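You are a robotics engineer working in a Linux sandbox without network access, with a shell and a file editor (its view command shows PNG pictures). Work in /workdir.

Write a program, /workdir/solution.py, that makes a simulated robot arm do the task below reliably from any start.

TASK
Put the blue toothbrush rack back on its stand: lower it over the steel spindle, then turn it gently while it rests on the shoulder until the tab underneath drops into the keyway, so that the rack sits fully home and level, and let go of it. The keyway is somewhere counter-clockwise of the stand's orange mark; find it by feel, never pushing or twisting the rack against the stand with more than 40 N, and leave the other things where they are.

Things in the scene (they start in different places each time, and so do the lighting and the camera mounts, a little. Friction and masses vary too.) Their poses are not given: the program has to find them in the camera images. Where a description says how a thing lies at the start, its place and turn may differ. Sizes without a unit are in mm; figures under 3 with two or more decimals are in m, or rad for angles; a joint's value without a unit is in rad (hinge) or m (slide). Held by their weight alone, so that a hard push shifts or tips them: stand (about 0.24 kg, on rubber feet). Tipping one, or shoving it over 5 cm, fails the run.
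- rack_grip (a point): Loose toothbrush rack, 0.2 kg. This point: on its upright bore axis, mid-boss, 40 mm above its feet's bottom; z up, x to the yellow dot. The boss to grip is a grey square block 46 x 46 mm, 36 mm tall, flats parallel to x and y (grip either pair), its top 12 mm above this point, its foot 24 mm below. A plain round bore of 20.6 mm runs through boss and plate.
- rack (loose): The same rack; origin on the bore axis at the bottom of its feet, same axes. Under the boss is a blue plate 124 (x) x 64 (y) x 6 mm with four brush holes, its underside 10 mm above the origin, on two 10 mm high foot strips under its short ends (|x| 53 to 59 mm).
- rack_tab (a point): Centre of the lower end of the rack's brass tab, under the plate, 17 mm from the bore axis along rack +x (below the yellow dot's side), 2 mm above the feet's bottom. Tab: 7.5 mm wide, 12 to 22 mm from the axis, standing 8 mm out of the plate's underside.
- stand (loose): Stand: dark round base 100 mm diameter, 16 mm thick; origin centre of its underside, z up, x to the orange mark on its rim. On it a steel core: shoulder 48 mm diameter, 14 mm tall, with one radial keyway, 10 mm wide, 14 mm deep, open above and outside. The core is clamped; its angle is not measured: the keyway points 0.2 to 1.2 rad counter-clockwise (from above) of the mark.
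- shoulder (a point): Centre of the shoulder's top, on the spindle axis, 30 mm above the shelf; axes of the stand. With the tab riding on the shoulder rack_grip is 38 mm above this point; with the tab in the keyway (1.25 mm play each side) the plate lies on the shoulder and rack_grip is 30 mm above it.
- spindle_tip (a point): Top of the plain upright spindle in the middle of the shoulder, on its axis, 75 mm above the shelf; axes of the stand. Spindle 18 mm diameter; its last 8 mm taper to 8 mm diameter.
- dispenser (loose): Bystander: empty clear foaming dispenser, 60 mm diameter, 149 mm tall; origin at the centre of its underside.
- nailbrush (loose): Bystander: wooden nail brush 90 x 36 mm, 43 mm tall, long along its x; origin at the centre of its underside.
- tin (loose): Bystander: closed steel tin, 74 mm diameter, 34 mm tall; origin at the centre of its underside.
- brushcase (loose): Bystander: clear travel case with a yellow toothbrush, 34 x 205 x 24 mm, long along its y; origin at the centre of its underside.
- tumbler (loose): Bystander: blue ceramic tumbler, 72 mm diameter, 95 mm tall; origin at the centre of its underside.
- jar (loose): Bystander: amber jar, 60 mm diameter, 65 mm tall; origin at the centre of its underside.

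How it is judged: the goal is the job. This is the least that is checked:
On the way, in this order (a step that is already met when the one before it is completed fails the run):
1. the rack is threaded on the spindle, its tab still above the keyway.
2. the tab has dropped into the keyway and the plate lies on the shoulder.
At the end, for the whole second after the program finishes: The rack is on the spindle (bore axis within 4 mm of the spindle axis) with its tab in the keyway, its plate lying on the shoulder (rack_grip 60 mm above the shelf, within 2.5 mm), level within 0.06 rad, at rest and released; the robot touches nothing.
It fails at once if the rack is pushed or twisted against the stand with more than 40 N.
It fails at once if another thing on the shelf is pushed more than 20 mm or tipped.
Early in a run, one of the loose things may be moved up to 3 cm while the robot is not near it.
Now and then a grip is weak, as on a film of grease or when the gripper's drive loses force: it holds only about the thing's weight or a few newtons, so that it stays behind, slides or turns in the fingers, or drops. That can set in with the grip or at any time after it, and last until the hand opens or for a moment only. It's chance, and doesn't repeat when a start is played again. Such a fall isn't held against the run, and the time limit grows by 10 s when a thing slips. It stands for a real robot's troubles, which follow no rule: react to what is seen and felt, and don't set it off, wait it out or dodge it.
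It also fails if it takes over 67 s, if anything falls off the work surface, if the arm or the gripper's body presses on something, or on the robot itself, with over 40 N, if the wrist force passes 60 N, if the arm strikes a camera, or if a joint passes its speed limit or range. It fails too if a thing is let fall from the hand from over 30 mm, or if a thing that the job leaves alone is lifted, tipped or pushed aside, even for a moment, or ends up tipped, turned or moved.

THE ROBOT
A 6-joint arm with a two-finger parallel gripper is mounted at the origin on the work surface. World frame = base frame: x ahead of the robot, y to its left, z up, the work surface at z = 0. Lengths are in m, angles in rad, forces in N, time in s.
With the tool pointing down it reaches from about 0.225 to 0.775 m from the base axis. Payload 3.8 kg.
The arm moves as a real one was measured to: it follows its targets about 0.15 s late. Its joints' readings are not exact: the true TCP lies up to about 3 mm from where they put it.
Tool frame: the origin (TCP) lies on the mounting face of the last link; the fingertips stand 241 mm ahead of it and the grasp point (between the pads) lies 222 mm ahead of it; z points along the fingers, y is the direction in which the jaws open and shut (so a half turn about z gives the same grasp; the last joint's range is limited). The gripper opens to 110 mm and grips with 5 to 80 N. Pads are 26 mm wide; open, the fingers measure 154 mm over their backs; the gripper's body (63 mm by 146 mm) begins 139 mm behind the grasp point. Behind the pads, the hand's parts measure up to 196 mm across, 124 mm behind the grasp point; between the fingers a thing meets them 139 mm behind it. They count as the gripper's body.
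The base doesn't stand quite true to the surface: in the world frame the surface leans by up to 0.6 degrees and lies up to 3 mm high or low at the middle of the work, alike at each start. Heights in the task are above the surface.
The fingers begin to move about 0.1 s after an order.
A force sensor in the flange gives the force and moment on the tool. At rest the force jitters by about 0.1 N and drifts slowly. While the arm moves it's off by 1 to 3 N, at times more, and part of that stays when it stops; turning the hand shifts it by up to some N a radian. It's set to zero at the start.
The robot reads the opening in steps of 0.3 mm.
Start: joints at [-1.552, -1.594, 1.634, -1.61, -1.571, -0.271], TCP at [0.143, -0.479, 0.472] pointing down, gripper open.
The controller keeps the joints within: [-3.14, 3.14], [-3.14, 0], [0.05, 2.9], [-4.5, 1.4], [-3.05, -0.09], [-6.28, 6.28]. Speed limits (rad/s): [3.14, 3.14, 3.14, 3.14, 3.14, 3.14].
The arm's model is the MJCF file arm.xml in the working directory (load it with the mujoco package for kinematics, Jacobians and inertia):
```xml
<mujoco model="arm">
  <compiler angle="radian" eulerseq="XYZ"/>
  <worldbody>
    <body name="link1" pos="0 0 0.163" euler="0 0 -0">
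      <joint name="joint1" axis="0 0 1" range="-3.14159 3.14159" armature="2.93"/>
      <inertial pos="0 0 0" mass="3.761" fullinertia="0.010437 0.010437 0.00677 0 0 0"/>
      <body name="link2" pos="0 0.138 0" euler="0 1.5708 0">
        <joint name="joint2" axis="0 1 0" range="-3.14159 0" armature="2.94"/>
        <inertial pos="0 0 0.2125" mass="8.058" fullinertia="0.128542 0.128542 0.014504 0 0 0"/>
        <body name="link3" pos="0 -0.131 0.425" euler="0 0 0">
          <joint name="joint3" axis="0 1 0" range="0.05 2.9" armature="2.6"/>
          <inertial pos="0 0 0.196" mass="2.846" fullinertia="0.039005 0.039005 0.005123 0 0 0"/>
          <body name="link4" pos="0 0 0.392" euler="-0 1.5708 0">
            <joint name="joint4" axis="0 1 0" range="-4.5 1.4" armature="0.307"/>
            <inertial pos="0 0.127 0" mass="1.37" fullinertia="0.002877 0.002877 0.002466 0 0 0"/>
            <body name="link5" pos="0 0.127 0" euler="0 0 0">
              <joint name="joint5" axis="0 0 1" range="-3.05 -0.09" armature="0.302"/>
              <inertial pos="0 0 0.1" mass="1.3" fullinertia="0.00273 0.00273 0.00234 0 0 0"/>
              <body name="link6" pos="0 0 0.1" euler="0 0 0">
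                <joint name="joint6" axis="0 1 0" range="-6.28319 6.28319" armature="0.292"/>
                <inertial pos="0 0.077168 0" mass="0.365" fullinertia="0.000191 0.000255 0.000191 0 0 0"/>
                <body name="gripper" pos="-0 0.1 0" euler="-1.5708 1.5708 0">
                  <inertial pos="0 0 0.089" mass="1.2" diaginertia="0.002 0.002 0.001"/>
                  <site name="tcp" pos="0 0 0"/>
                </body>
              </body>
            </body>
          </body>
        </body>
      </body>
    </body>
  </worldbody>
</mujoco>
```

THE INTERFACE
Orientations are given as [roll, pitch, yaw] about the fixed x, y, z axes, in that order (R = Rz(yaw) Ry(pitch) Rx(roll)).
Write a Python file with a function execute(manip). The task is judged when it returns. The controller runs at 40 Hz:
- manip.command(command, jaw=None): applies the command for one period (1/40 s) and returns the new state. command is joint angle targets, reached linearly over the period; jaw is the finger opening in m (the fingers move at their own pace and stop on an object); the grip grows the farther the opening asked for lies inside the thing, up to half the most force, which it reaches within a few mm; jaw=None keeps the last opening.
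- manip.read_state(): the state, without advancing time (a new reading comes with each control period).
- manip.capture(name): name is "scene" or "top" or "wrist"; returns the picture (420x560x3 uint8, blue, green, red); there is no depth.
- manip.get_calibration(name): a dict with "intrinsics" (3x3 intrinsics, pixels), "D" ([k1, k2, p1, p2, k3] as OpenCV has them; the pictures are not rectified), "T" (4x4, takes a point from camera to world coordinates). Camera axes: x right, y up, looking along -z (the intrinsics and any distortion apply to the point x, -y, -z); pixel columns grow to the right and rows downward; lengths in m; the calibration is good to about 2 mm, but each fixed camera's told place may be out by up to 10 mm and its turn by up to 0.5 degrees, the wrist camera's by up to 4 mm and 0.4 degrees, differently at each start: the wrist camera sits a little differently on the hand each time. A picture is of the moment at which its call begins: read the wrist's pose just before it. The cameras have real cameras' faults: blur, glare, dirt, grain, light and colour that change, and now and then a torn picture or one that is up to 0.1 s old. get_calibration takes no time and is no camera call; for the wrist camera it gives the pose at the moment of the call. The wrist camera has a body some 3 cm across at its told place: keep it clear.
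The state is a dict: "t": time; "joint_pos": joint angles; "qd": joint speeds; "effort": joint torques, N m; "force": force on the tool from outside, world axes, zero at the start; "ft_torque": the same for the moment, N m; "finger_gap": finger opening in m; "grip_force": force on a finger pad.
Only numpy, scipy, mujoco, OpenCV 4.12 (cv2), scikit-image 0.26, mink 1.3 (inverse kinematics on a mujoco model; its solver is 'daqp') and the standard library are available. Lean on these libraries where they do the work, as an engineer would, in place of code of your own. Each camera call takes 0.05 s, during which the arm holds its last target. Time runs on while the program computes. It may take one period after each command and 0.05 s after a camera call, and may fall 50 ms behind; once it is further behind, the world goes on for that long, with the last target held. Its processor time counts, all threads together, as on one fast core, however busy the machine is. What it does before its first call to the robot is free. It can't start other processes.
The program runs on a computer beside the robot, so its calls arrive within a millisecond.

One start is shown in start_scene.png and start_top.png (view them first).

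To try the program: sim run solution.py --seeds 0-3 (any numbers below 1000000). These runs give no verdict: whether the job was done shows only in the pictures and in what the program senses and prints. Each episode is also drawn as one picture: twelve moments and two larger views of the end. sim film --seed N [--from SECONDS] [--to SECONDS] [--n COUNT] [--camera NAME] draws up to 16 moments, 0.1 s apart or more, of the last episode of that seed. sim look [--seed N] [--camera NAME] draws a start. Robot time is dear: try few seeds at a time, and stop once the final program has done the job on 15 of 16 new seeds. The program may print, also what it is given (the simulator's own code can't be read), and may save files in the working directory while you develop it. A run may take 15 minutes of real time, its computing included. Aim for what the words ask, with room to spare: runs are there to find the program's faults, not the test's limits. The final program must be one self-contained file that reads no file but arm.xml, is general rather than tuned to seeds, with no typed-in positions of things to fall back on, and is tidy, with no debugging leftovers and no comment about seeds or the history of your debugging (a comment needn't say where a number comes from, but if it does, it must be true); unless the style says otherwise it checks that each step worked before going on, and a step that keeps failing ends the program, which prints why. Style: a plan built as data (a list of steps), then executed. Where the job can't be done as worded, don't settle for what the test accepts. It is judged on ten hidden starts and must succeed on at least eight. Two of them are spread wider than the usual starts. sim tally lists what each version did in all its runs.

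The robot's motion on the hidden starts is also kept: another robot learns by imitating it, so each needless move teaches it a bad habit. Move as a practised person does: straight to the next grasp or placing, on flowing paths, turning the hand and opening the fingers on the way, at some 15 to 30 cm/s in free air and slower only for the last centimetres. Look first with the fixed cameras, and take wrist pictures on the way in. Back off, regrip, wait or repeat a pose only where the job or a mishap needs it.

View /workdir/start_scene.png

View /workdir/start_top.png

```bash
cd /workdir; ls -la; sim --help; nproc; python -V
```

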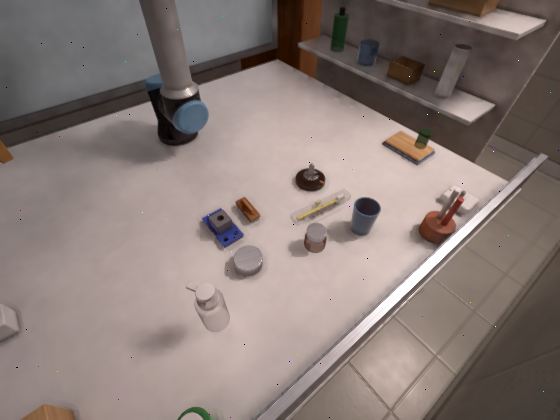

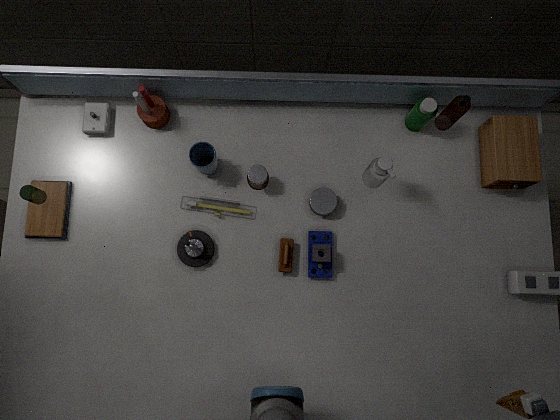

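```text
total 668
drwxr-xr-x  3 agent agent   4096 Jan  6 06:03 .
drwxr-xr-x 23 root  root    4096 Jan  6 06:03 ..
-rw-r--r--  1 agent agent   1902 Jan  1  1970 arm.xml
drwxr-xr-x  2 agent agent   4096 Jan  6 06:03 pics
-rw-r--r--  1 agent agent 239226 Jan  1  1970 start_scene.png
-rw-r--r--  1 agent agent 424101 Jan  1  1970 start_top.png
usage: sim [-h] {run,look,film,tally} ...

positional arguments:
  {run,look,film,tally}

options:
  -h, --help            show this help message and exit
4
Python 3.13.15
```

```bash
cd /workdir; for c in run look film tally; do sim $c --help; done; ls pics; cat > probe.py <<'E'
import numpy as np, cv2, pickle, time
def execute(m):
    np.set_printoptions(precision=4,suppress=True)
    print(m.read_state())
    d={}
    for n in ("scene","top","wrist"):
        c=m.get_calibration(n); print(n,c)
        d[n]=(m.capture(n),c)
    print([a for a in dir(m) if not a.startswith('_')])
    pickle.dump(d,open('probe_%d.pkl'%int(time.time()*1000),'wb'))
E
sim run probe.py --seeds 0
```

```text
usage: sim run [-h] [--seeds SEEDS] [--film] program

positional arguments:
  program

options:
  -h, --help     show this help message and exit
  --seeds SEEDS
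  --film
usage: sim look [-h] [--seed SEED] [--camera CAMERA]

options:
  -h, --help       show this help message and exit
  --seed SEED
  --camera CAMERA
usage: sim film [-h] [--seed SEED] [--from START] [--to STOP] [--n N]
                [--camera CAMERA]

options:
  -h, --help       show this help message and exit
  --seed SEED
  --from START
  --to STOP
  --n N
  --camera CAMERA
usage: sim tally [-h] [program]

positional arguments:
  program

options:
  -h, --help  show this help message and exit
seed 0: ran (1.45 s)
  peaks (forces smoothed over 0.04 s; joint_speed as a share of its limit): {'wrist_N': 0.03, 'joint_speed': 0.0}
  printed:
    {'t': 0.0, 'joint_pos': array([-1.5523, -1.5943,  1.6338, -1.6103, -1.5708, -0.2713]), 'qd': array([ 0.0008, -0.0005, -0.0022, -0.0006, -0.0016, -0.0002]), 'effort': array([  0.1163, -23.5174, -24.5377,  -2.8583,  -0.0183,   0.0219]), 'force': array([0., 0., 0.]), 'ft_torque': array([-0.    , -0.0006,  0.0004]), 'grip_force': 0.0, 'finger_gap': 0.110544}
    scene {'intrinsics': array([[290.6556,   0.    , 279.5   ],
           [  0.    , 290.6556, 209.5   ],
           [  0.    ,   0.    ,   1.    ]]), 'D': array([ 0.001 , -0.0002,  0.    ,  0.    ,  0.    ]), 'T': array([[ 0.6268, -0.6008,  0.4961,  1.004 ],
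           [ 0.7792,  0.4815, -0.4013, -0.3151],
           [ 0.0023,  0.6381,  0.7699,  0.7031],
           [ 0.    ,  0.    ,  0.    ,  1.    ]])}
    top {'intrinsics': array([[445.4625,   0.    , 277.575 ],
           [  0.    , 445.4625, 215.7125],
           [  0.    ,   0.    ,   1.    ]]), 'D': array([-0.0003,  0.    ,  0.    ,  0.    ,  0.    ]), 'T': array([[ 0.0081,  0.9834, -0.181 ,  0.3977],
           [-1.    ,  0.0087,  0.0026,  0.0222],
           [ 0.0042,  0.181 ,  0.9835,  1.2113],
           [ 0.    ,  0.    ,  0.    ,  1.    ]])}
    wrist {'intrinsics': array([[300.9213,   0.    , 279.5   ],
           [  0.    , 302.2425, 209.5   ],
           [  0.    ,   0.    ,   1.    ]]), 'D': array([-0.1935,  0.02  ,  0.    ,  0.    ,  0.    ]), 'T': array([[-0.9581,  0.2779,  0.0697,  0.1551],
           [-0.2866, -0.9288, -0.235 , -0.5612],
           [-0.0006, -0.2452,  0.9695,  0.4513],
           [ 0.    ,  0.    ,  0.    ,  1.    ]])}
    ['Unreachable', 'capture', 'command', 'get_calibration', 'read_state']
1 run
```

```bash
cd /workdir; for s in 1 2 3 4 5 6 7 8; do sim look --seed $s --camera top;sim look --seed $s --camera scene; done; sim look --seed 0 --camera wrist; ls pics . 
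```

```text
picture: /workdir/pics/look_1.png
picture: /workdir/pics/look_2.png
picture: /workdir/pics/look_3.png
picture: /workdir/pics/look_4.png
picture: /workdir/pics/look_5.png
picture: /workdir/pics/look_6.png
picture: /workdir/pics/look_7.png
picture: /workdir/pics/look_8.png
picture: /workdir/pics/look_9.png
picture: /workdir/pics/look_10.png
picture: /workdir/pics/look_11.png
picture: /workdir/pics/look_12.png
picture: /workdir/pics/look_13.png
picture: /workdir/pics/look_14.png
picture: /workdir/pics/look_15.png
picture: /workdir/pics/look_16.png
picture: /workdir/pics/look_17.png
.:
arm.xml
pics
probe.py
probe_1799215430934.pkl
start_scene.png
start_top.png

pics:
look_1.png
look_10.png
look_11.png
look_12.png
look_13.png
look_14.png
look_15.png
look_16.png
look_17.png
look_2.png
look_3.png
look_4.png
look_5.png
look_6.png
look_7.png
look_8.png
look_9.png
```

```bash
cd /workdir; python -c "
import cv2,numpy as np
I=[cv2.imread(f'pics/look_{i}.png') for i in range(1,18)]
print([i.shape for i in I])
for k in (0,1):
  J=I[k:16:2]
  cv2.imwrite(f'm{k}.png',np.vstack([np.hstack(J[0:3]),np.hstack(J[3:6]),np.hstack(J[6:8]+[I[16]])]))
"
```

View /workdir/m0.png

View /workdir/m1.png

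```text
[(420, 560, 3), (420, 560, 3), (420, 560, 3), (420, 560, 3), (420, 560, 3), (420, 560, 3), (420, 560, 3), (420, 560, 3), (420, 560, 3), (420, 560, 3), (420, 560, 3), (420, 560, 3), (420, 560, 3), (420, 560, 3), (420, 560, 3), (420, 560, 3), (420, 560, 3)]
```

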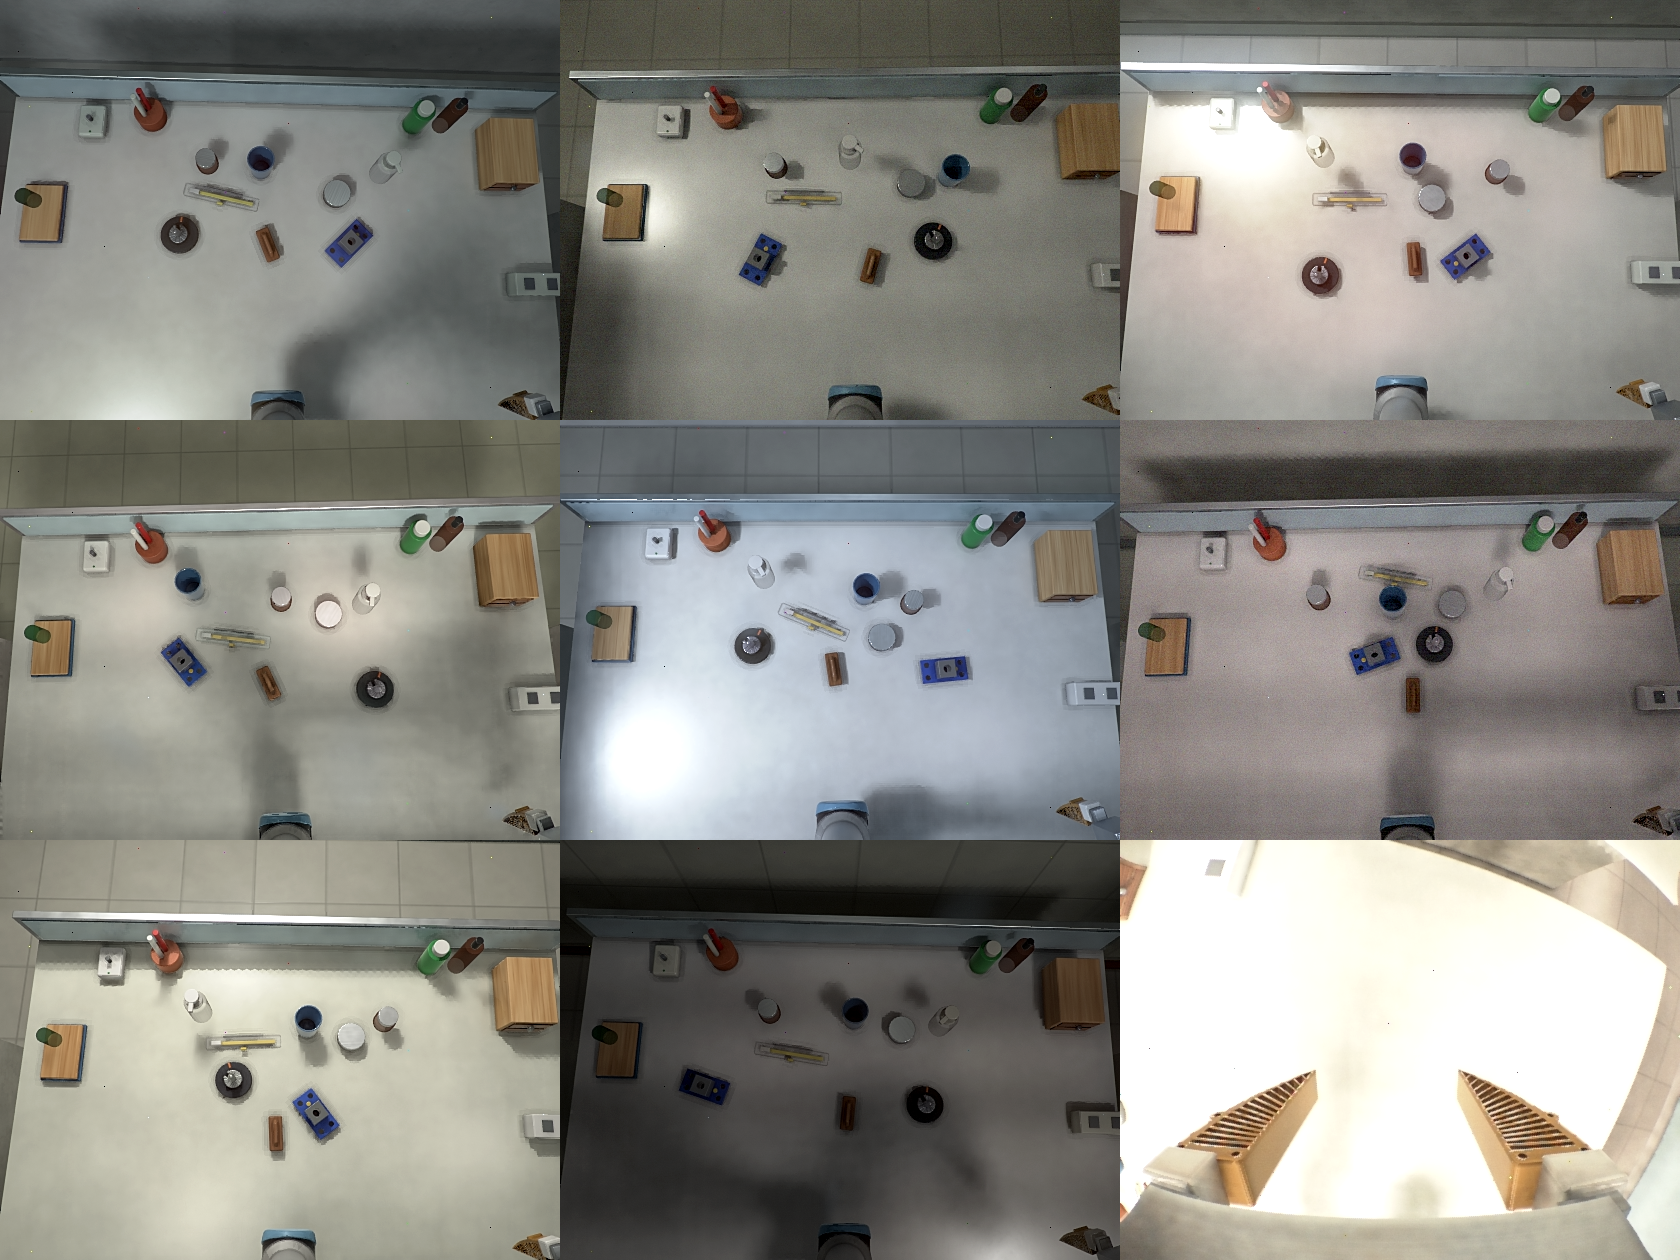

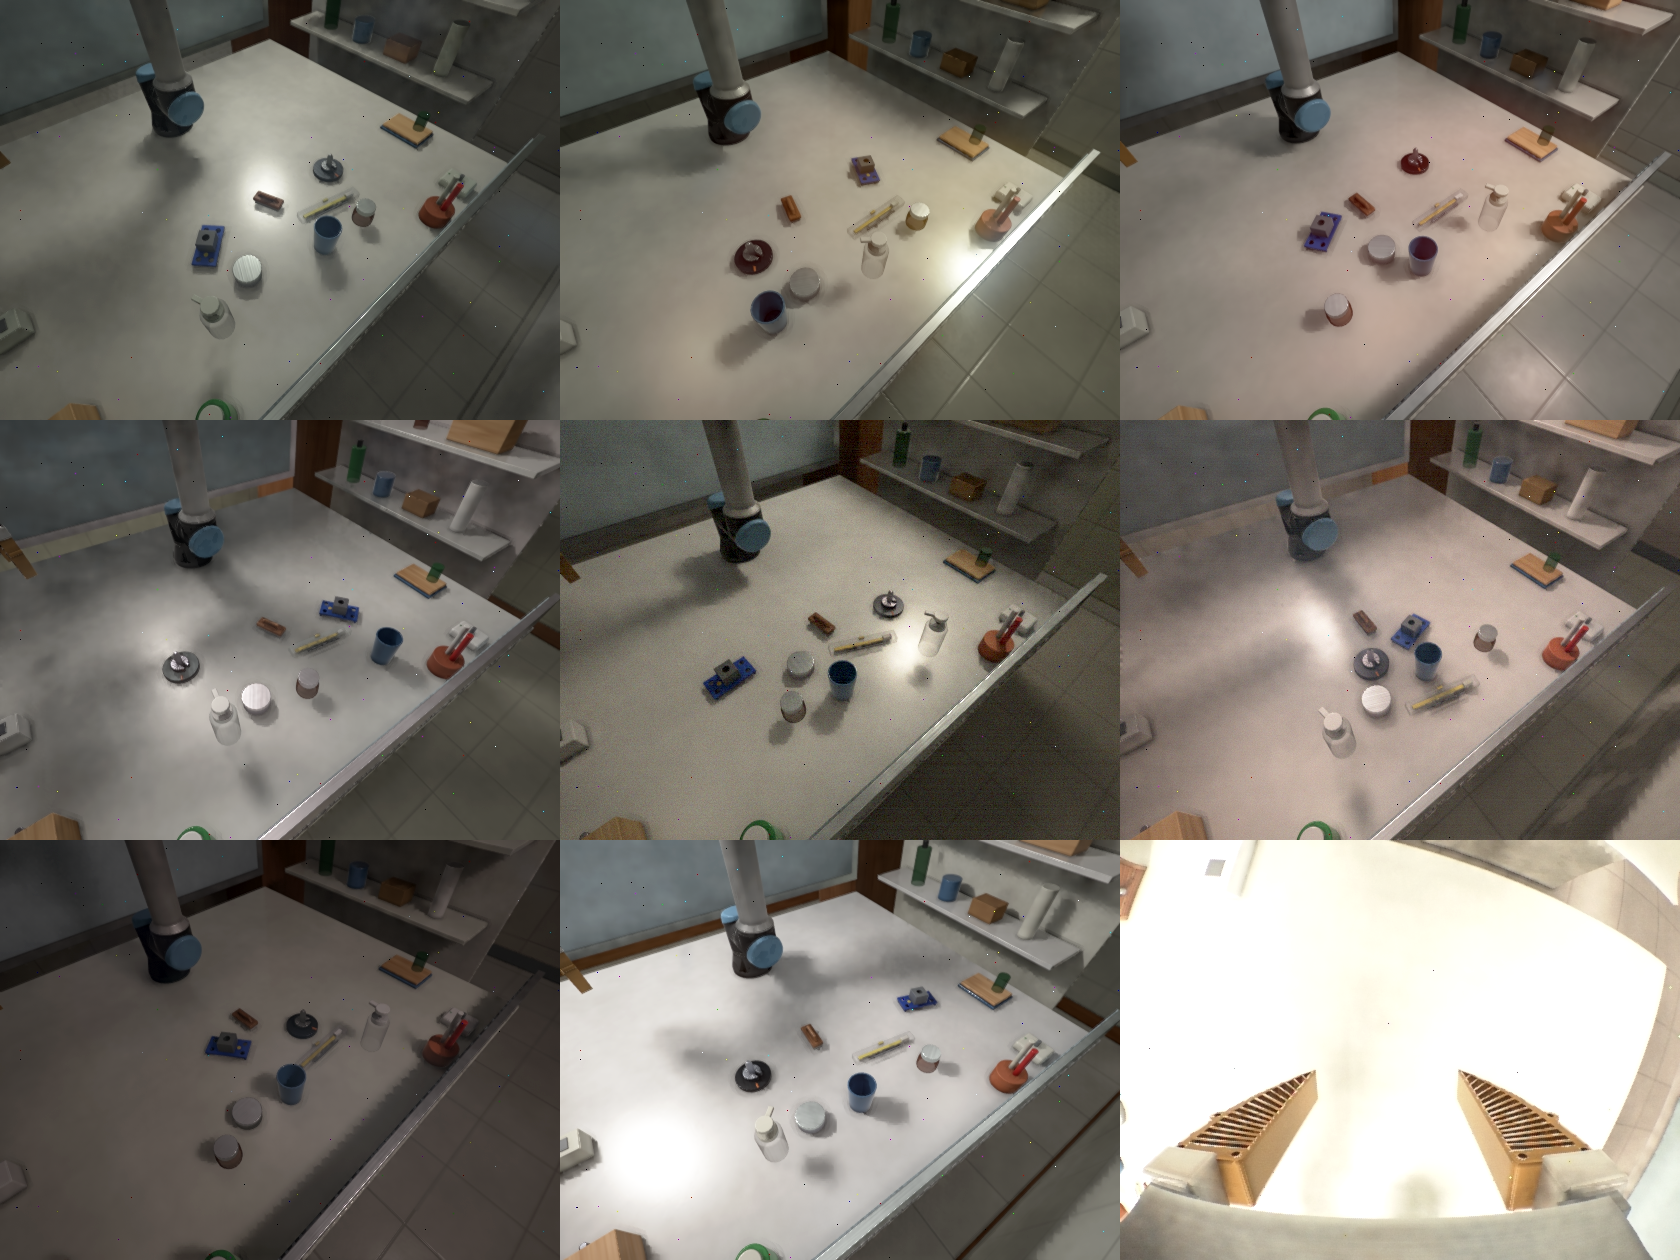

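```bash
cd /workdir; cat > probe2.py <<'E'
import numpy as np, cv2, pickle, mujoco
from scipy.spatial.transform import Rotation as Rot
M=mujoco.MjModel.from_xml_path('arm.xml'); D=mujoco.MjData(M)
def fk(q):
    D.qpos[:]=q; mujoco.mj_kinematics(M,D); mujoco.mj_comPos(M,D)
    return D.site_xpos[0].copy(), D.site_xmat[0].reshape(3,3).copy()
def ik(q,p,R):
    q=q.copy(); J=np.zeros((6,6))
    for _ in range(4):
        p0,R0=fk(q); mujoco.mj_jacSite(M,D,J[:3],J[3:],0)
        q+=np.linalg.solve(J,np.r_[p-p0,Rot.from_matrix(R@R0.T).as_rotvec()])
    return q
def down(y): return Rot.from_euler('xyz',[np.pi,0,y]).as_matrix()
def back(c,uv,z):
    n=cv2.undistortPoints(np.array([[uv]],float),c['intrinsics'],c['D'])[0,0]
    d=c['T'][:3,:3]@[n[0],-n[1],-1]; o=c['T'][:3,3]
    return o+d*(z-o[2])/d[2]
def execute(m):
    s=m.read_state(); q=s['joint_pos']; p,R=fk(q); yaw=np.arctan2(R[1,0],R[0,0]); print(p,R,yaw)
    pics=[];log=[]
    def snap(n):
        s=m.read_state(); c=m.get_calibration(n); pics.append((n,m.capture(n),c,s)); return c
    c=snap('top'); snap('scene'); snap('wrist')
    print(np.linalg.inv(np.block([[R,p[:,None]],[np.array([[0,0,0,1]])]]))@pics[-1][2]['T'])
    rack=back(c,(320.5,254),0.04); st=back(c,(196,248),0.016); print(rack,st)
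    x=np.r_[p,yaw]
    def go(g,T,jaw=None,every=0):
        nonlocal x,q
        n=int(T*40); x0=x.copy()
        for i in range(1,n+1):
            u=i/n; x=x0+(np.array(g)-x0)*(10*u**3-15*u**4+6*u**5)
            q=ik(q,x[:3],down(x[3])); s=m.command(q,jaw); log.append((x,q,s))
            if every and i%every==0: snap('wrist')
    y=-np.pi/2
    go([rack[0],rack[1],.222+.2,y],2.2,.075); go(x,.5); snap('wrist')
    go([rack[0],rack[1],.222+.1,y],1,every=10); go(x,.5); snap('wrist');snap('top');snap('scene')
    go([st[0],st[1],.222+.2,y],1.5,every=10); go(x,.5); snap('wrist')
    go([st[0],st[1],.222+.125,y],.8); go(x,.5); snap('wrist')
    pickle.dump((pics,log),open('p2.pkl','wb'))
E
python - <<'E'
import pickle,glob,cv2
d=pickle.load(open(glob.glob('/workdir/probe_*.pkl')[0],'rb'))
cv2.imwrite('/workdir/t.png',d['top'][0])
import numpy as np
print(np.abs(d['top'][0].astype(int)-cv2.imread('/workdir/start_top.png')).mean())
E
```

View /workdir/t.png

```text
94.08625425170068
```

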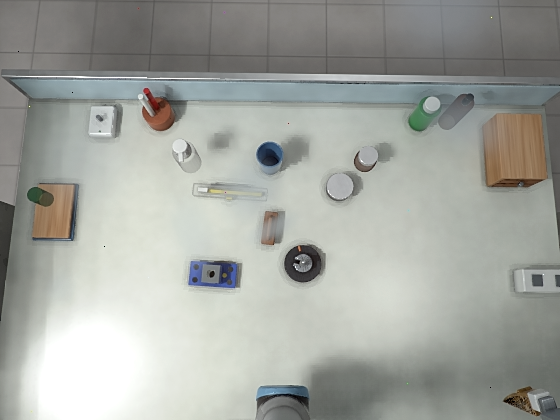

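```bash
cd /workdir; sed -i 's/(320.5,254)/(213,274)/; s/(196,248)/(303,264)/; s/    y=-np.pi\/2/    y=np.round(yaw\/np.pi)*np.pi/; s/go(\[st\[0\],st\[1\],.222+.2,y\]/y=np.pi\/2 if y==0 else y\/2; go([st[0],st[1],.222+.2,y]/' probe2.py; sim run probe2.py --seeds 0; python - <<'E'
import pickle,cv2,numpy as np
pics,log=pickle.load(open('/workdir/p2.pkl','rb'))
I=[p[1] for p in pics[3:]]
print(len(I))
I=[I[i] for i in (0,2,5,6,7,9,11,14,15)]
cv2.imwrite('/workdir/t.png',np.vstack([np.hstack(I[i:i+3]) for i in (0,3,6)]))
E
```

View /workdir/t.png

```text
seed 0: ran (9.75 s)
  peaks (forces smoothed over 0.04 s; joint_speed as a share of its limit): {'wrist_N': 2.14, 'joint_speed': 0.6}
  printed:
    [ 0.1428763  -0.4791419   0.47238623] [[-2.85776530e-01  9.58296288e-01 -8.85532735e-07]
     [ 9.58296287e-01  2.85776530e-01  4.06482859e-05]
     [ 3.92061660e-05  1.07677234e-05 -9.99999999e-01]] 1.8606129805966285
    [[-8.15727672e-04 -9.69494070e-01 -2.45113408e-01 -8.21240122e-02]
     [-9.99999510e-01  9.28201273e-04 -3.43344569e-04 -1.17712882e-02]
     [ 5.60385101e-04  2.45113008e-01 -9.69494352e-01  2.10694005e-02]
     [ 0.00000000e+00  0.00000000e+00  0.00000000e+00  1.00000000e+00]]
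    [0.45714928 0.1862541  0.04      ] [ 0.48691778 -0.05012756  0.016     ]
seed 0 drawn, picture: /workdir/pics/film_2_0.png
1 run
16
```

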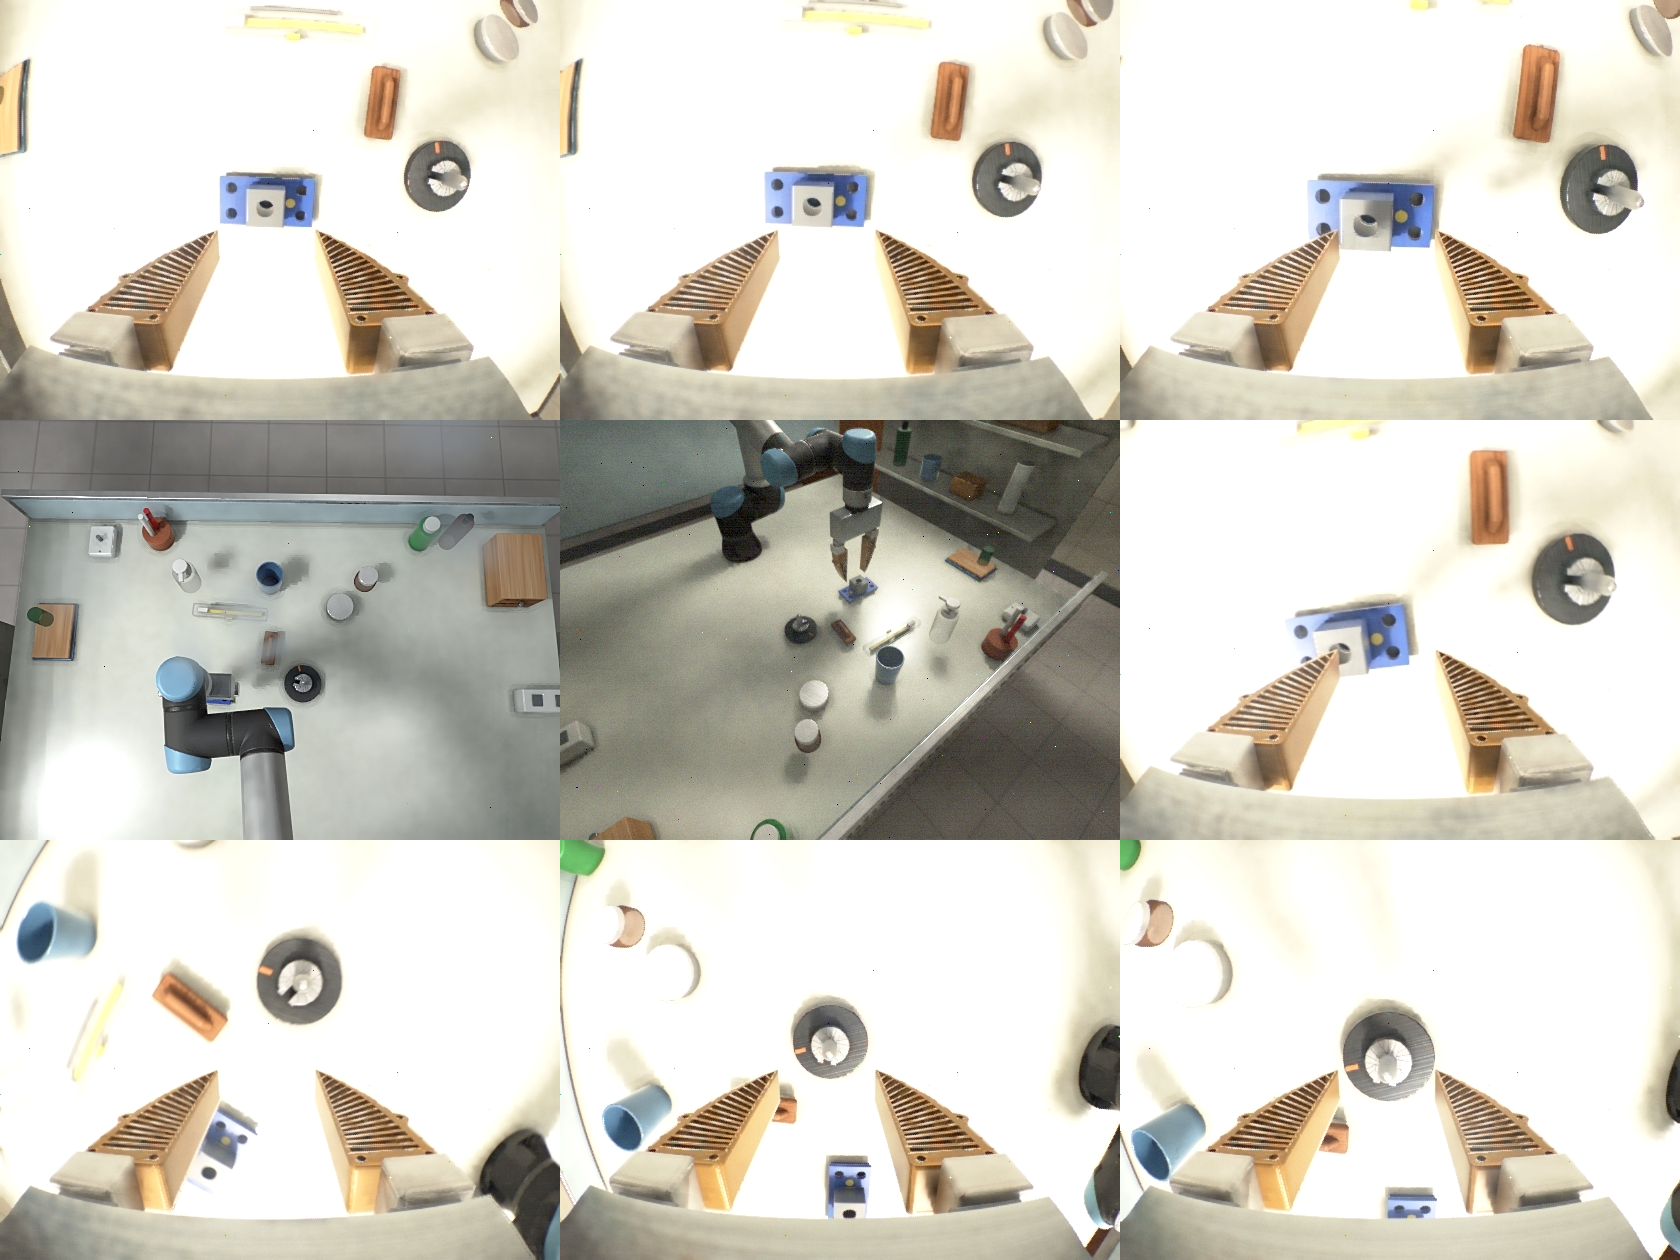

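```bash
cd /workdir; python - <<'E'
import pickle,cv2,numpy as np
from probe2 import fk
np.set_printoptions(precision=2,suppress=True,linewidth=200)
pics,log=pickle.load(open('/workdir/p2.pkl','rb'))
def crop(i,u,v,r): return cv2.resize(pics[i][1][v-r:v+r,u-r:u+r],(560,560),interpolation=cv2.INTER_CUBIC)
cv2.imwrite('t.png',np.vstack([np.hstack([crop(8,250,212,80),crop(18,268,215,60),crop(8,480,188,60)]),np.hstack([crop(0,213,274,35),crop(0,303,264,35),crop(1,270,190,70)])]))
for k,(x,q,s) in enumerate(log):
    if k%3==0 or 108<k<150:
        p,_=fk(s['joint_pos']); print(k,round(s['t'],3),x[:3]*1e3,(p-x[:3])*1e3,s['force'],s['ft_torque'],round(s['finger_gap'],4))
E
```

View /workdir/t.png

```text
0 0.175 [ 142.88 -479.13  472.39] [ 0.01 -0.01  0.04] [0.04 0.11 0.02] [ 0. -0. -0.] 0.1105
3 0.25 [ 143.15 -478.56  472.34] [-0.25 -0.57  0.07] [-0.14 -0.3  -0.01] [-0.01  0.01  0.01] 0.1105
6 0.325 [ 144.28 -476.18  472.16] [-1.23 -2.63  0.2 ] [-0.3  -0.42  0.26] [-0.06  0.03 -0.01] 0.0935
9 0.4 [ 146.74 -470.97  471.77] [-3.07 -6.49  0.46] [-0.73 -0.64  0.46] [-0.11  0.05 -0.01] 0.0788
12 0.475 [ 150.9  -462.16  471.1 ] [ -5.63 -11.91   0.82] [-0.16 -1.2  -0.59] [-0.14  0.06  0.  ] 0.0759
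15 0.55 [ 156.99 -449.26  470.12] [ -8.73 -18.54   1.31] [-1.08 -0.83 -1.14] [-0.18  0.1   0.  ] 0.0753
18 0.625 [ 165.15 -431.99  468.82] [-12.18 -25.97   1.9 ] [-2.13 -0.83 -0.51] [-0.19  0.11 -0.  ] 0.075
21 0.7 [ 175.41 -410.26  467.17] [-15.76 -33.81   2.55] [-2.64 -1.41  0.03] [-0.21  0.13 -0.  ] 0.075
24 0.775 [ 187.72 -384.2   465.2 ] [-19.31 -41.71   3.25] [-3.64 -0.96  1.06] [-0.2   0.15 -0.01] 0.075
27 0.85 [ 201.94 -354.08  462.92] [-22.64 -49.35   3.96] [-1.87 -2.72  0.32] [-0.2   0.14 -0.01] 0.075
30 0.925 [ 217.9  -320.31  460.36] [-25.62 -56.43   4.64] [-3.   -1.66 -1.59] [-0.19  0.16 -0.01] 0.075
33 1.0 [ 235.32 -283.41  457.56] [-28.14 -62.73   5.21] [-3.02 -0.66 -1.2 ] [-0.17  0.19 -0.01] 0.075
36 1.075 [ 253.92 -244.02  454.58] [-30.13 -68.05   5.68] [-4.13  0.97  0.36] [-0.13  0.19 -0.02] 0.075
39 1.15 [ 273.38 -202.84  451.46] [-31.53 -72.25   5.98] [-3.41 -0.68 -0.02] [-0.12  0.2  -0.02] 0.075
42 1.225 [ 293.32 -160.62  448.27] [-32.37 -75.22   6.13] [-4.49 -0.56 -0.12] [-0.09  0.19 -0.02] 0.075
45 1.3 [ 313.39 -118.13  445.05] [-32.71 -76.93   6.14] [-7.9  -1.16 -0.59] [-0.04  0.21 -0.02] 0.075
48 1.375 [333.21 -76.16 441.87] [-32.59 -77.34   6.04] [-6.52  1.34 -1.98] [-0.03  0.21 -0.03] 0.075
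51 1.45 [352.41 -35.5  438.79] [-32.02 -76.42   5.96] [-7.23 -3.14 -0.38] [-0.    0.23 -0.04] 0.075
54 1.525 [370.66   3.13 435.87] [-31.01 -74.11   5.82] [-8.68 -0.17  0.4 ] [ 0.01  0.23 -0.04] 0.075
57 1.6 [387.62  39.05 433.15] [-29.48 -70.4    5.66] [-7.97  0.02  0.46] [ 0.04  0.23 -0.05] 0.075
60 1.675 [403.03  71.66 430.68] [-27.41 -65.33   5.42] [-8.9  -3.02 -0.17] [ 0.04  0.25 -0.05] 0.075
63 1.75 [416.63 100.47 428.5 ] [-24.9  -59.04   5.02] [-9.18 -0.91 -0.78] [ 0.05  0.27 -0.07] 0.075
66 1.825 [428.27 125.11 426.63] [-21.98 -51.76   4.46] [-9.31 -2.24  0.19] [ 0.06  0.27 -0.06] 0.075
69 1.9 [437.83 145.35 425.1 ] [-18.78 -43.82   3.82] [-8.85 -3.35 -0.14] [ 0.05  0.26 -0.06] 0.075
72 1.975 [445.29 161.15 423.9 ] [-15.38 -35.55   3.09] [-9.85 -4.34 -0.12] [ 0.07  0.25 -0.07] 0.075
75 2.05 [450.72 172.64 423.03] [-11.94 -27.36   2.33] [-8.43 -3.45  0.01] [ 0.05  0.27 -0.07] 0.075
78 2.125 [454.28 180.18 422.46] [ -8.62 -19.58   1.61] [-11.15  -3.54  -0.19] [ 0.05  0.29 -0.09] 0.075
81 2.2 [456.25 184.35 422.14] [ -5.63 -12.63   0.96] [-11.66  -4.25  -0.15] [ 0.03  0.31 -0.08] 0.075
84 2.275 [457.03 186.   422.02] [-3.13 -6.99  0.49] [-10.32  -3.79   0.18] [-0.01  0.33 -0.09] 0.075
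87 2.35 [457.15 186.25 422.  ] [-1.4  -3.09  0.15] [-10.49  -4.99  -0.54] [-0.07  0.32 -0.08] 0.075
90 2.425 [457.15 186.25 422.  ] [-0.55 -1.15  0.05] [-10.99  -4.95  -0.45] [-0.11  0.36 -0.08] 0.075
93 2.5 [457.15 186.25 422.  ] [-0.19 -0.41 -0.03] [-11.06  -5.4   -0.2 ] [-0.14  0.37 -0.09] 0.075
96 2.575 [457.15 186.25 422.  ] [-0.07 -0.14 -0.03] [-10.8   -5.55  -0.15] [-0.18  0.38 -0.08] 0.075
99 2.65 [457.15 186.25 422.  ] [-0.01 -0.06  0.  ] [-10.52  -5.41  -0.34] [-0.18  0.37 -0.09] 0.075
102 2.725 [457.15 186.25 422.  ] [-0.01 -0.03  0.01] [-10.93  -5.42  -0.62] [-0.17  0.37 -0.08] 0.075
105 2.8 [457.15 186.25 422.  ] [-0.01 -0.    0.01] [-10.62  -5.49  -0.25] [-0.17  0.37 -0.08] 0.075
108 2.925 [457.15 186.25 421.98] [ 0.01 -0.01  0.01] [-10.56  -5.56  -0.37] [-0.18  0.37 -0.1 ] 0.075
109 2.95 [457.15 186.25 421.88] [-0.    0.01  0.11] [-10.89  -5.44  -0.39] [-0.17  0.37 -0.08] 0.075
110 2.975 [457.15 186.25 421.62] [ 0.01 -0.    0.36] [-11.01  -5.68  -0.23] [-0.18  0.38 -0.09] 0.075
111 3.0 [457.15 186.25 421.14] [-0.    0.01  0.84] [-10.79  -5.93  -0.18] [-0.17  0.37 -0.08] 0.075
112 3.025 [457.15 186.25 420.39] [ 0.01 -0.01  1.54] [-10.75  -5.54   0.04] [-0.16  0.38 -0.09] 0.075
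113 3.05 [457.15 186.25 419.34] [-0.    0.    2.45] [-10.55  -5.62   0.06] [-0.17  0.37 -0.09] 0.075
114 3.075 [457.15 186.25 417.95] [ 0.01 -0.01  3.6 ] [-10.5   -5.24   0.14] [-0.16  0.36 -0.09] 0.075
115 3.1 [457.15 186.25 416.21] [0.01 0.   4.95] [-10.42  -4.9    0.46] [-0.17  0.37 -0.08] 0.075
116 3.125 [457.15 186.25 414.11] [0.01 0.02 6.47] [-10.66  -5.25   0.07] [-0.18  0.37 -0.09] 0.075
117 3.15 [457.15 186.25 411.65] [-0.    0.01  8.06] [-10.69  -5.49   0.  ] [-0.17  0.39 -0.08] 0.075
118 3.225 [457.15 186.25 408.84] [ 0.02 -0.    7.16] [-10.82  -5.96   0.04] [-0.17  0.37 -0.09] 0.075
119 3.25 [457.15 186.25 405.69] [-0.    0.    9.08] [-10.82  -5.5    0.55] [-0.17  0.4  -0.09] 0.075
120 3.275 [457.15 186.25 402.23] [ 0.02  0.01 11.27] [-10.89  -5.04   1.16] [-0.16  0.4  -0.09] 0.075
121 3.3 [457.15 186.25 398.48] [ 0.04  0.01 13.5 ] [-10.88  -5.42   0.69] [-0.16  0.38 -0.09] 0.075
122 3.325 [457.15 186.25 394.48] [ 0.06  0.02 15.61] [-10.2   -5.96   0.95] [-0.17  0.38 -0.09] 0.075
123 3.35 [457.15 186.25 390.26] [ 0.07  0.02 17.5 ] [-11.19  -6.21   1.46] [-0.18  0.38 -0.09] 0.075
124 3.375 [457.15 186.25 385.85] [ 0.09  0.01 19.17] [-11.34  -5.76   0.67] [-0.17  0.38 -0.09] 0.075
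125 3.4 [457.15 186.25 381.31] [ 0.12  0.02 20.61] [-11.57  -5.6    1.46] [-0.15  0.39 -0.09] 0.075
126 3.425 [457.15 186.25 376.68] [ 0.17  0.03 21.75] [-11.33  -5.4    1.21] [-0.17  0.37 -0.08] 0.075
127 3.45 [457.15 186.25 372.  ] [ 0.17  0.04 22.76] [-11.32  -5.12   1.71] [-0.16  0.39 -0.09] 0.075
128 3.525 [457.15 186.25 367.32] [ 0.17  0.01 15.81] [-10.13  -5.07  -2.42] [-0.17  0.38 -0.08] 0.075
129 3.55 [457.15 186.25 362.69] [ 0.12  0.01 17.25] [-10.84  -5.94  -1.37] [-0.17  0.44 -0.09] 0.075
130 3.575 [457.15 186.25 358.15] [ 0.13  0.01 18.92] [-10.85  -5.54   0.27] [-0.15  0.4  -0.09] 0.075
131 3.6 [457.15 186.25 353.74] [ 0.16  0.01 20.28] [-11.6   -5.25  -0.21] [-0.17  0.37 -0.08] 0.075
132 3.625 [457.15 186.25 349.52] [ 0.19  0.02 21.18] [-11.32  -5.61  -0.24] [-0.17  0.37 -0.09] 0.075
133 3.65 [457.15 186.25 345.52] [ 0.2   0.03 21.57] [-11.51  -5.04   0.18] [-0.16  0.38 -0.09] 0.075
134 3.675 [457.15 186.25 341.77] [ 0.21  0.02 21.49] [-11.72  -5.38   0.3 ] [-0.16  0.38 -0.09] 0.075
135 3.7 [457.15 186.25 338.31] [ 0.21  0.03 20.99] [-10.88  -5.66   0.48] [-0.15  0.37 -0.09] 0.075
136 3.725 [457.15 186.25 335.16] [ 0.19  0.04 20.18] [-11.98  -5.38   0.03] [-0.17  0.38 -0.1 ] 0.075
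137 3.75 [457.15 186.25 332.35] [ 0.21  0.03 19.1 ] [-10.88  -5.12  -0.78] [-0.16  0.38 -0.09] 0.075
138 3.825 [457.15 186.25 329.89] [ 0.14 -0.01 11.21] [-10.22  -5.38  -1.37] [-0.16  0.39 -0.08] 0.075
139 3.85 [457.15 186.25 327.79] [ 0.09 -0.01 10.78] [-10.72  -5.46  -0.56] [-0.18  0.43 -0.09] 0.075
140 3.875 [457.15 186.25 326.05] [ 0.06  0.   10.41] [-10.41  -4.88  -0.09] [-0.16  0.39 -0.1 ] 0.075
141 3.9 [457.15 186.25 324.66] [ 0.08 -0.    9.81] [-10.67  -5.66  -0.79] [-0.17  0.37 -0.09] 0.075
142 3.925 [457.15 186.25 323.61] [ 0.08 -0.    8.98] [-11.4   -4.82  -0.45] [-0.16  0.38 -0.1 ] 0.075
143 3.95 [457.15 186.25 322.86] [0.06 0.01 7.9 ] [-10.97  -4.84  -0.52] [-0.16  0.38 -0.09] 0.075
144 3.975 [457.15 186.25 322.38] [0.03 0.01 6.74] [-10.94  -5.37  -0.4 ] [-0.17  0.37 -0.09] 0.075
145 4.0 [457.15 186.25 322.12] [ 0.04 -0.01  5.46] [-11.69  -4.55  -0.6 ] [-0.16  0.39 -0.08] 0.075
146 4.025 [457.15 186.25 322.02] [ 0.02 -0.    4.21] [-11.12  -4.48  -0.44] [-0.14  0.38 -0.09] 0.075
147 4.05 [457.15 186.25 322.  ] [ 0.   -0.    3.14] [-10.85  -5.1   -0.6 ] [-0.15  0.38 -0.08] 0.075
148 4.125 [457.15 186.25 322.  ] [-0.   -0.    1.19] [-10.8   -5.73  -0.31] [-0.17  0.37 -0.09] 0.075
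149 4.15 [457.15 186.25 322.  ] [ 0.01 -0.01  0.83] [-11.    -5.04  -0.11] [-0.16  0.37 -0.09] 0.075
150 4.175 [457.15 186.25 322.  ] [-0.    0.    0.57] [-10.89  -5.16  -0.03] [-0.16  0.38 -0.09] 0.075
153 4.25 [457.15 186.25 322.  ] [0.01 0.01 0.19] [-10.61  -5.1    0.21] [-0.16  0.37 -0.08] 0.075
156 4.325 [457.15 186.25 322.  ] [ 0.   -0.    0.06] [-10.82  -5.16  -0.33] [-0.16  0.37 -0.1 ] 0.075
159 4.4 [457.15 186.25 322.  ] [ 0.   -0.    0.04] [-10.99  -5.06   0.07] [-0.16  0.37 -0.08] 0.075
162 4.475 [457.15 186.25 322.  ] [-0. -0. -0.] [-10.69  -4.81  -0.29] [-0.16  0.37 -0.09] 0.075
165 4.55 [457.15 186.25 322.  ] [ 0.   -0.    0.01] [-10.7   -5.01   0.07] [-0.16  0.37 -0.08] 0.075
168 4.775 [457.15 186.24 322.  ] [-0.    0.02  0.  ] [-10.88  -5.3   -0.08] [-0.16  0.38 -0.09] 0.075
171 4.85 [457.23 185.62 322.27] [-0.07  0.59 -0.26] [-10.7   -5.41  -0.29] [-0.17  0.37 -0.08] 0.075
174 4.925 [457.54 183.13 323.32] [-0.35  2.75 -1.17] [-10.81  -4.73  -0.23] [-0.11  0.38 -0.08] 0.075
177 5.0 [458.21 177.86 325.55] [-0.84  6.58 -2.82] [-10.73  -4.72  -0.32] [-0.05  0.39 -0.08] 0.075
180 5.125 [459.28 169.35 329.15] [-1.25 10.03 -4.24] [-12.07  -4.04  -1.21] [-0.03  0.37 -0.08] 0.075
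183 5.2 [460.78 157.45 334.19] [-2.1  16.69 -7.11] [-10.6   -4.23  -1.77] [ 0.04  0.39 -0.07] 0.075
186 5.275 [462.68 142.33 340.58] [-2.83 22.96 -9.78] [-10.42  -3.86  -1.11] [ 0.05  0.39 -0.07] 0.075
189 5.4 [464.94 124.42 348.16] [-2.46 21.35 -8.97] [-10.25  -1.91  -1.68] [-0.09  0.3  -0.05] 0.075
192 5.475 [467.47 104.32 356.66] [ -3.58  29.92 -12.67] [-9.37 -1.04 -0.64] [ 0.17  0.34 -0.04] 0.075
195 5.55 [470.18  82.79 365.77] [ -4.14  35.48 -15.06] [-8.27  0.19  1.51] [ 0.14  0.3  -0.05] 0.075
198 5.675 [472.96  60.68 375.12] [ -2.68  25.79 -10.82] [-4.89 -3.26  2.  ] [-0.5   0.14 -0.06] 0.075
201 5.75 [475.71  38.86 384.35] [ -3.71  32.72 -13.81] [-5.18 -0.03 -0.08] [ 0.21  0.23 -0.03] 0.075
204 5.825 [478.31  18.2  393.09] [ -4.07  35.87 -15.21] [-3.56 -0.59  0.04] [ 0.12  0.16 -0.02] 0.075
207 5.9 [480.67  -0.52 401.01] [ -3.86  35.09 -14.81] [-2.99 -1.96  1.39] [ 0.    0.11 -0.01] 0.075
210 6.025 [482.7  -16.62 407.83] [ -2.6   24.02 -10.11] [-1.1   1.16  0.95] [ 0.05  0.06 -0.01] 0.075
213 6.1 [484.34 -29.63 413.33] [ -2.73  24.03 -10.17] [0.22 1.34 0.64] [0.04 0.03 0.  ] 0.075
216 6.175 [485.55 -39.27 417.41] [-2.31 20.5  -8.66] [-0.32 -0.83  1.75] [-0.07 -0.03 -0.01] 0.075
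219 6.3 [486.35 -45.59 420.08] [-1.09 10.07 -4.24] [ 0.69 -2.03  0.26] [-0.14 -0.07 -0.01] 0.075
222 6.375 [486.77 -48.92 421.49] [-0.88  7.71 -3.27] [ 2.61 -0.74 -0.57] [-0.05 -0.08  0.01] 0.075
225 6.45 [486.91 -50.04 421.96] [-0.51  4.47 -1.91] [ 2.2  -0.59 -0.25] [-0.09 -0.08 -0.  ] 0.075
228 6.575 [486.92 -50.13 422.  ] [-0.11  0.98 -0.42] [ 2.13 -0.88 -0.32] [-0.05 -0.08 -0.01] 0.075
231 6.65 [486.92 -50.13 422.  ] [-0.03  0.33 -0.16] [ 2.65 -0.7  -0.45] [-0.02 -0.09 -0.  ] 0.075
234 6.725 [486.92 -50.13 422.  ] [-0.01  0.11 -0.05] [ 2.89 -0.46 -0.14] [-0.01 -0.09 -0.01] 0.075
237 6.8 [486.92 -50.13 422.  ] [-0.01  0.04 -0.04] [ 2.41 -0.25 -0.14] [ 0.01 -0.09 -0.01] 0.075
240 6.875 [486.92 -50.13 422.  ] [ 0.    0.02 -0.01] [ 2.34 -0.48 -0.43] [ 0.01 -0.09 -0.01] 0.075
243 6.95 [486.92 -50.13 422.  ] [-0.01  0.    0.  ] [ 2.33 -0.15 -0.19] [ 0.01 -0.09 -0.01] 0.075
246 7.025 [486.92 -50.13 422.  ] [-0.    0.01 -0.  ] [ 2.55 -0.2  -0.56] [-0.01 -0.09 -0.  ] 0.075
249 7.15 [486.92 -50.13 421.83] [0.01 0.01 0.17] [ 2.24 -0.31 -0.62] [-0.   -0.09 -0.01] 0.075
252 7.225 [486.92 -50.13 419.77] [ 0.   -0.    2.13] [ 2.41 -0.19 -0.16] [-0.   -0.08 -0.01] 0.075
255 7.3 [486.92 -50.13 414.24] [ 0.02 -0.    6.61] [ 2.62 -0.84  0.16] [-0.02 -0.09  0.  ] 0.075
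258 7.375 [486.92 -50.13 405.08] [ 0.03  0.01 12.4 ] [ 3.23 -0.64  0.9 ] [-0.01 -0.08  0.  ] 0.075
261 7.45 [486.92 -50.13 393.2 ] [ 0.07 -0.03 17.85] [ 2.48 -0.14  0.91] [-0.03 -0.09  0.  ] 0.075
264 7.525 [486.92 -50.13 380.12] [ 0.15 -0.05 21.38] [ 2.9  -0.35  0.53] [-0.02 -0.09  0.  ] 0.075
267 7.6 [486.92 -50.13 367.64] [ 0.19 -0.06 22.29] [ 2.73 -0.62 -0.28] [-0.03 -0.09 -0.  ] 0.075
270 7.675 [486.92 -50.13 357.44] [ 0.2  -0.08 20.24] [ 1.46 -0.78 -0.45] [-0.01 -0.08  0.  ] 0.075
273 7.75 [486.92 -50.13 350.66] [ 0.17 -0.07 15.7 ] [ 1.85 -0.71 -0.25] [-0.03 -0.09 -0.01] 0.075
276 7.825 [486.92 -50.13 347.53] [ 0.1  -0.06  9.87] [ 2.7  -0.31 -1.17] [-0.03 -0.08 -0.  ] 0.075
279 7.9 [486.92 -50.13 347.  ] [ 0.03 -0.02  4.59] [ 2.57 -0.07 -0.45] [-0.01 -0.1  -0.  ] 0.075
282 7.975 [486.92 -50.13 347.  ] [ 0.03 -0.03  1.74] [ 2.16 -1.14 -0.46] [-0.04 -0.1   0.01] 0.075
285 8.05 [486.92 -50.13 347.  ] [ 0.   -0.02  0.59] [ 2.78 -0.32 -0.36] [-0.02 -0.09  0.  ] 0.075
288 8.125 [486.92 -50.13 347.  ] [ 0.01 -0.    0.19] [ 2.59 -0.59  0.15] [-0.01 -0.09 -0.  ] 0.075
291 8.2 [486.92 -50.13 347.  ] [0.   0.   0.07] [ 2.81 -0.75  0.11] [-0.   -0.09  0.  ] 0.075
294 8.275 [486.92 -50.13 347.  ] [ 0.   -0.01  0.04] [ 2.86 -0.62  0.06] [-0.02 -0.09  0.  ] 0.075
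297 8.35 [486.92 -50.13 347.  ] [-0.   -0.01  0.  ] [ 2.5  -0.86  0.6 ] [-0.02 -0.08  0.01] 0.075
```

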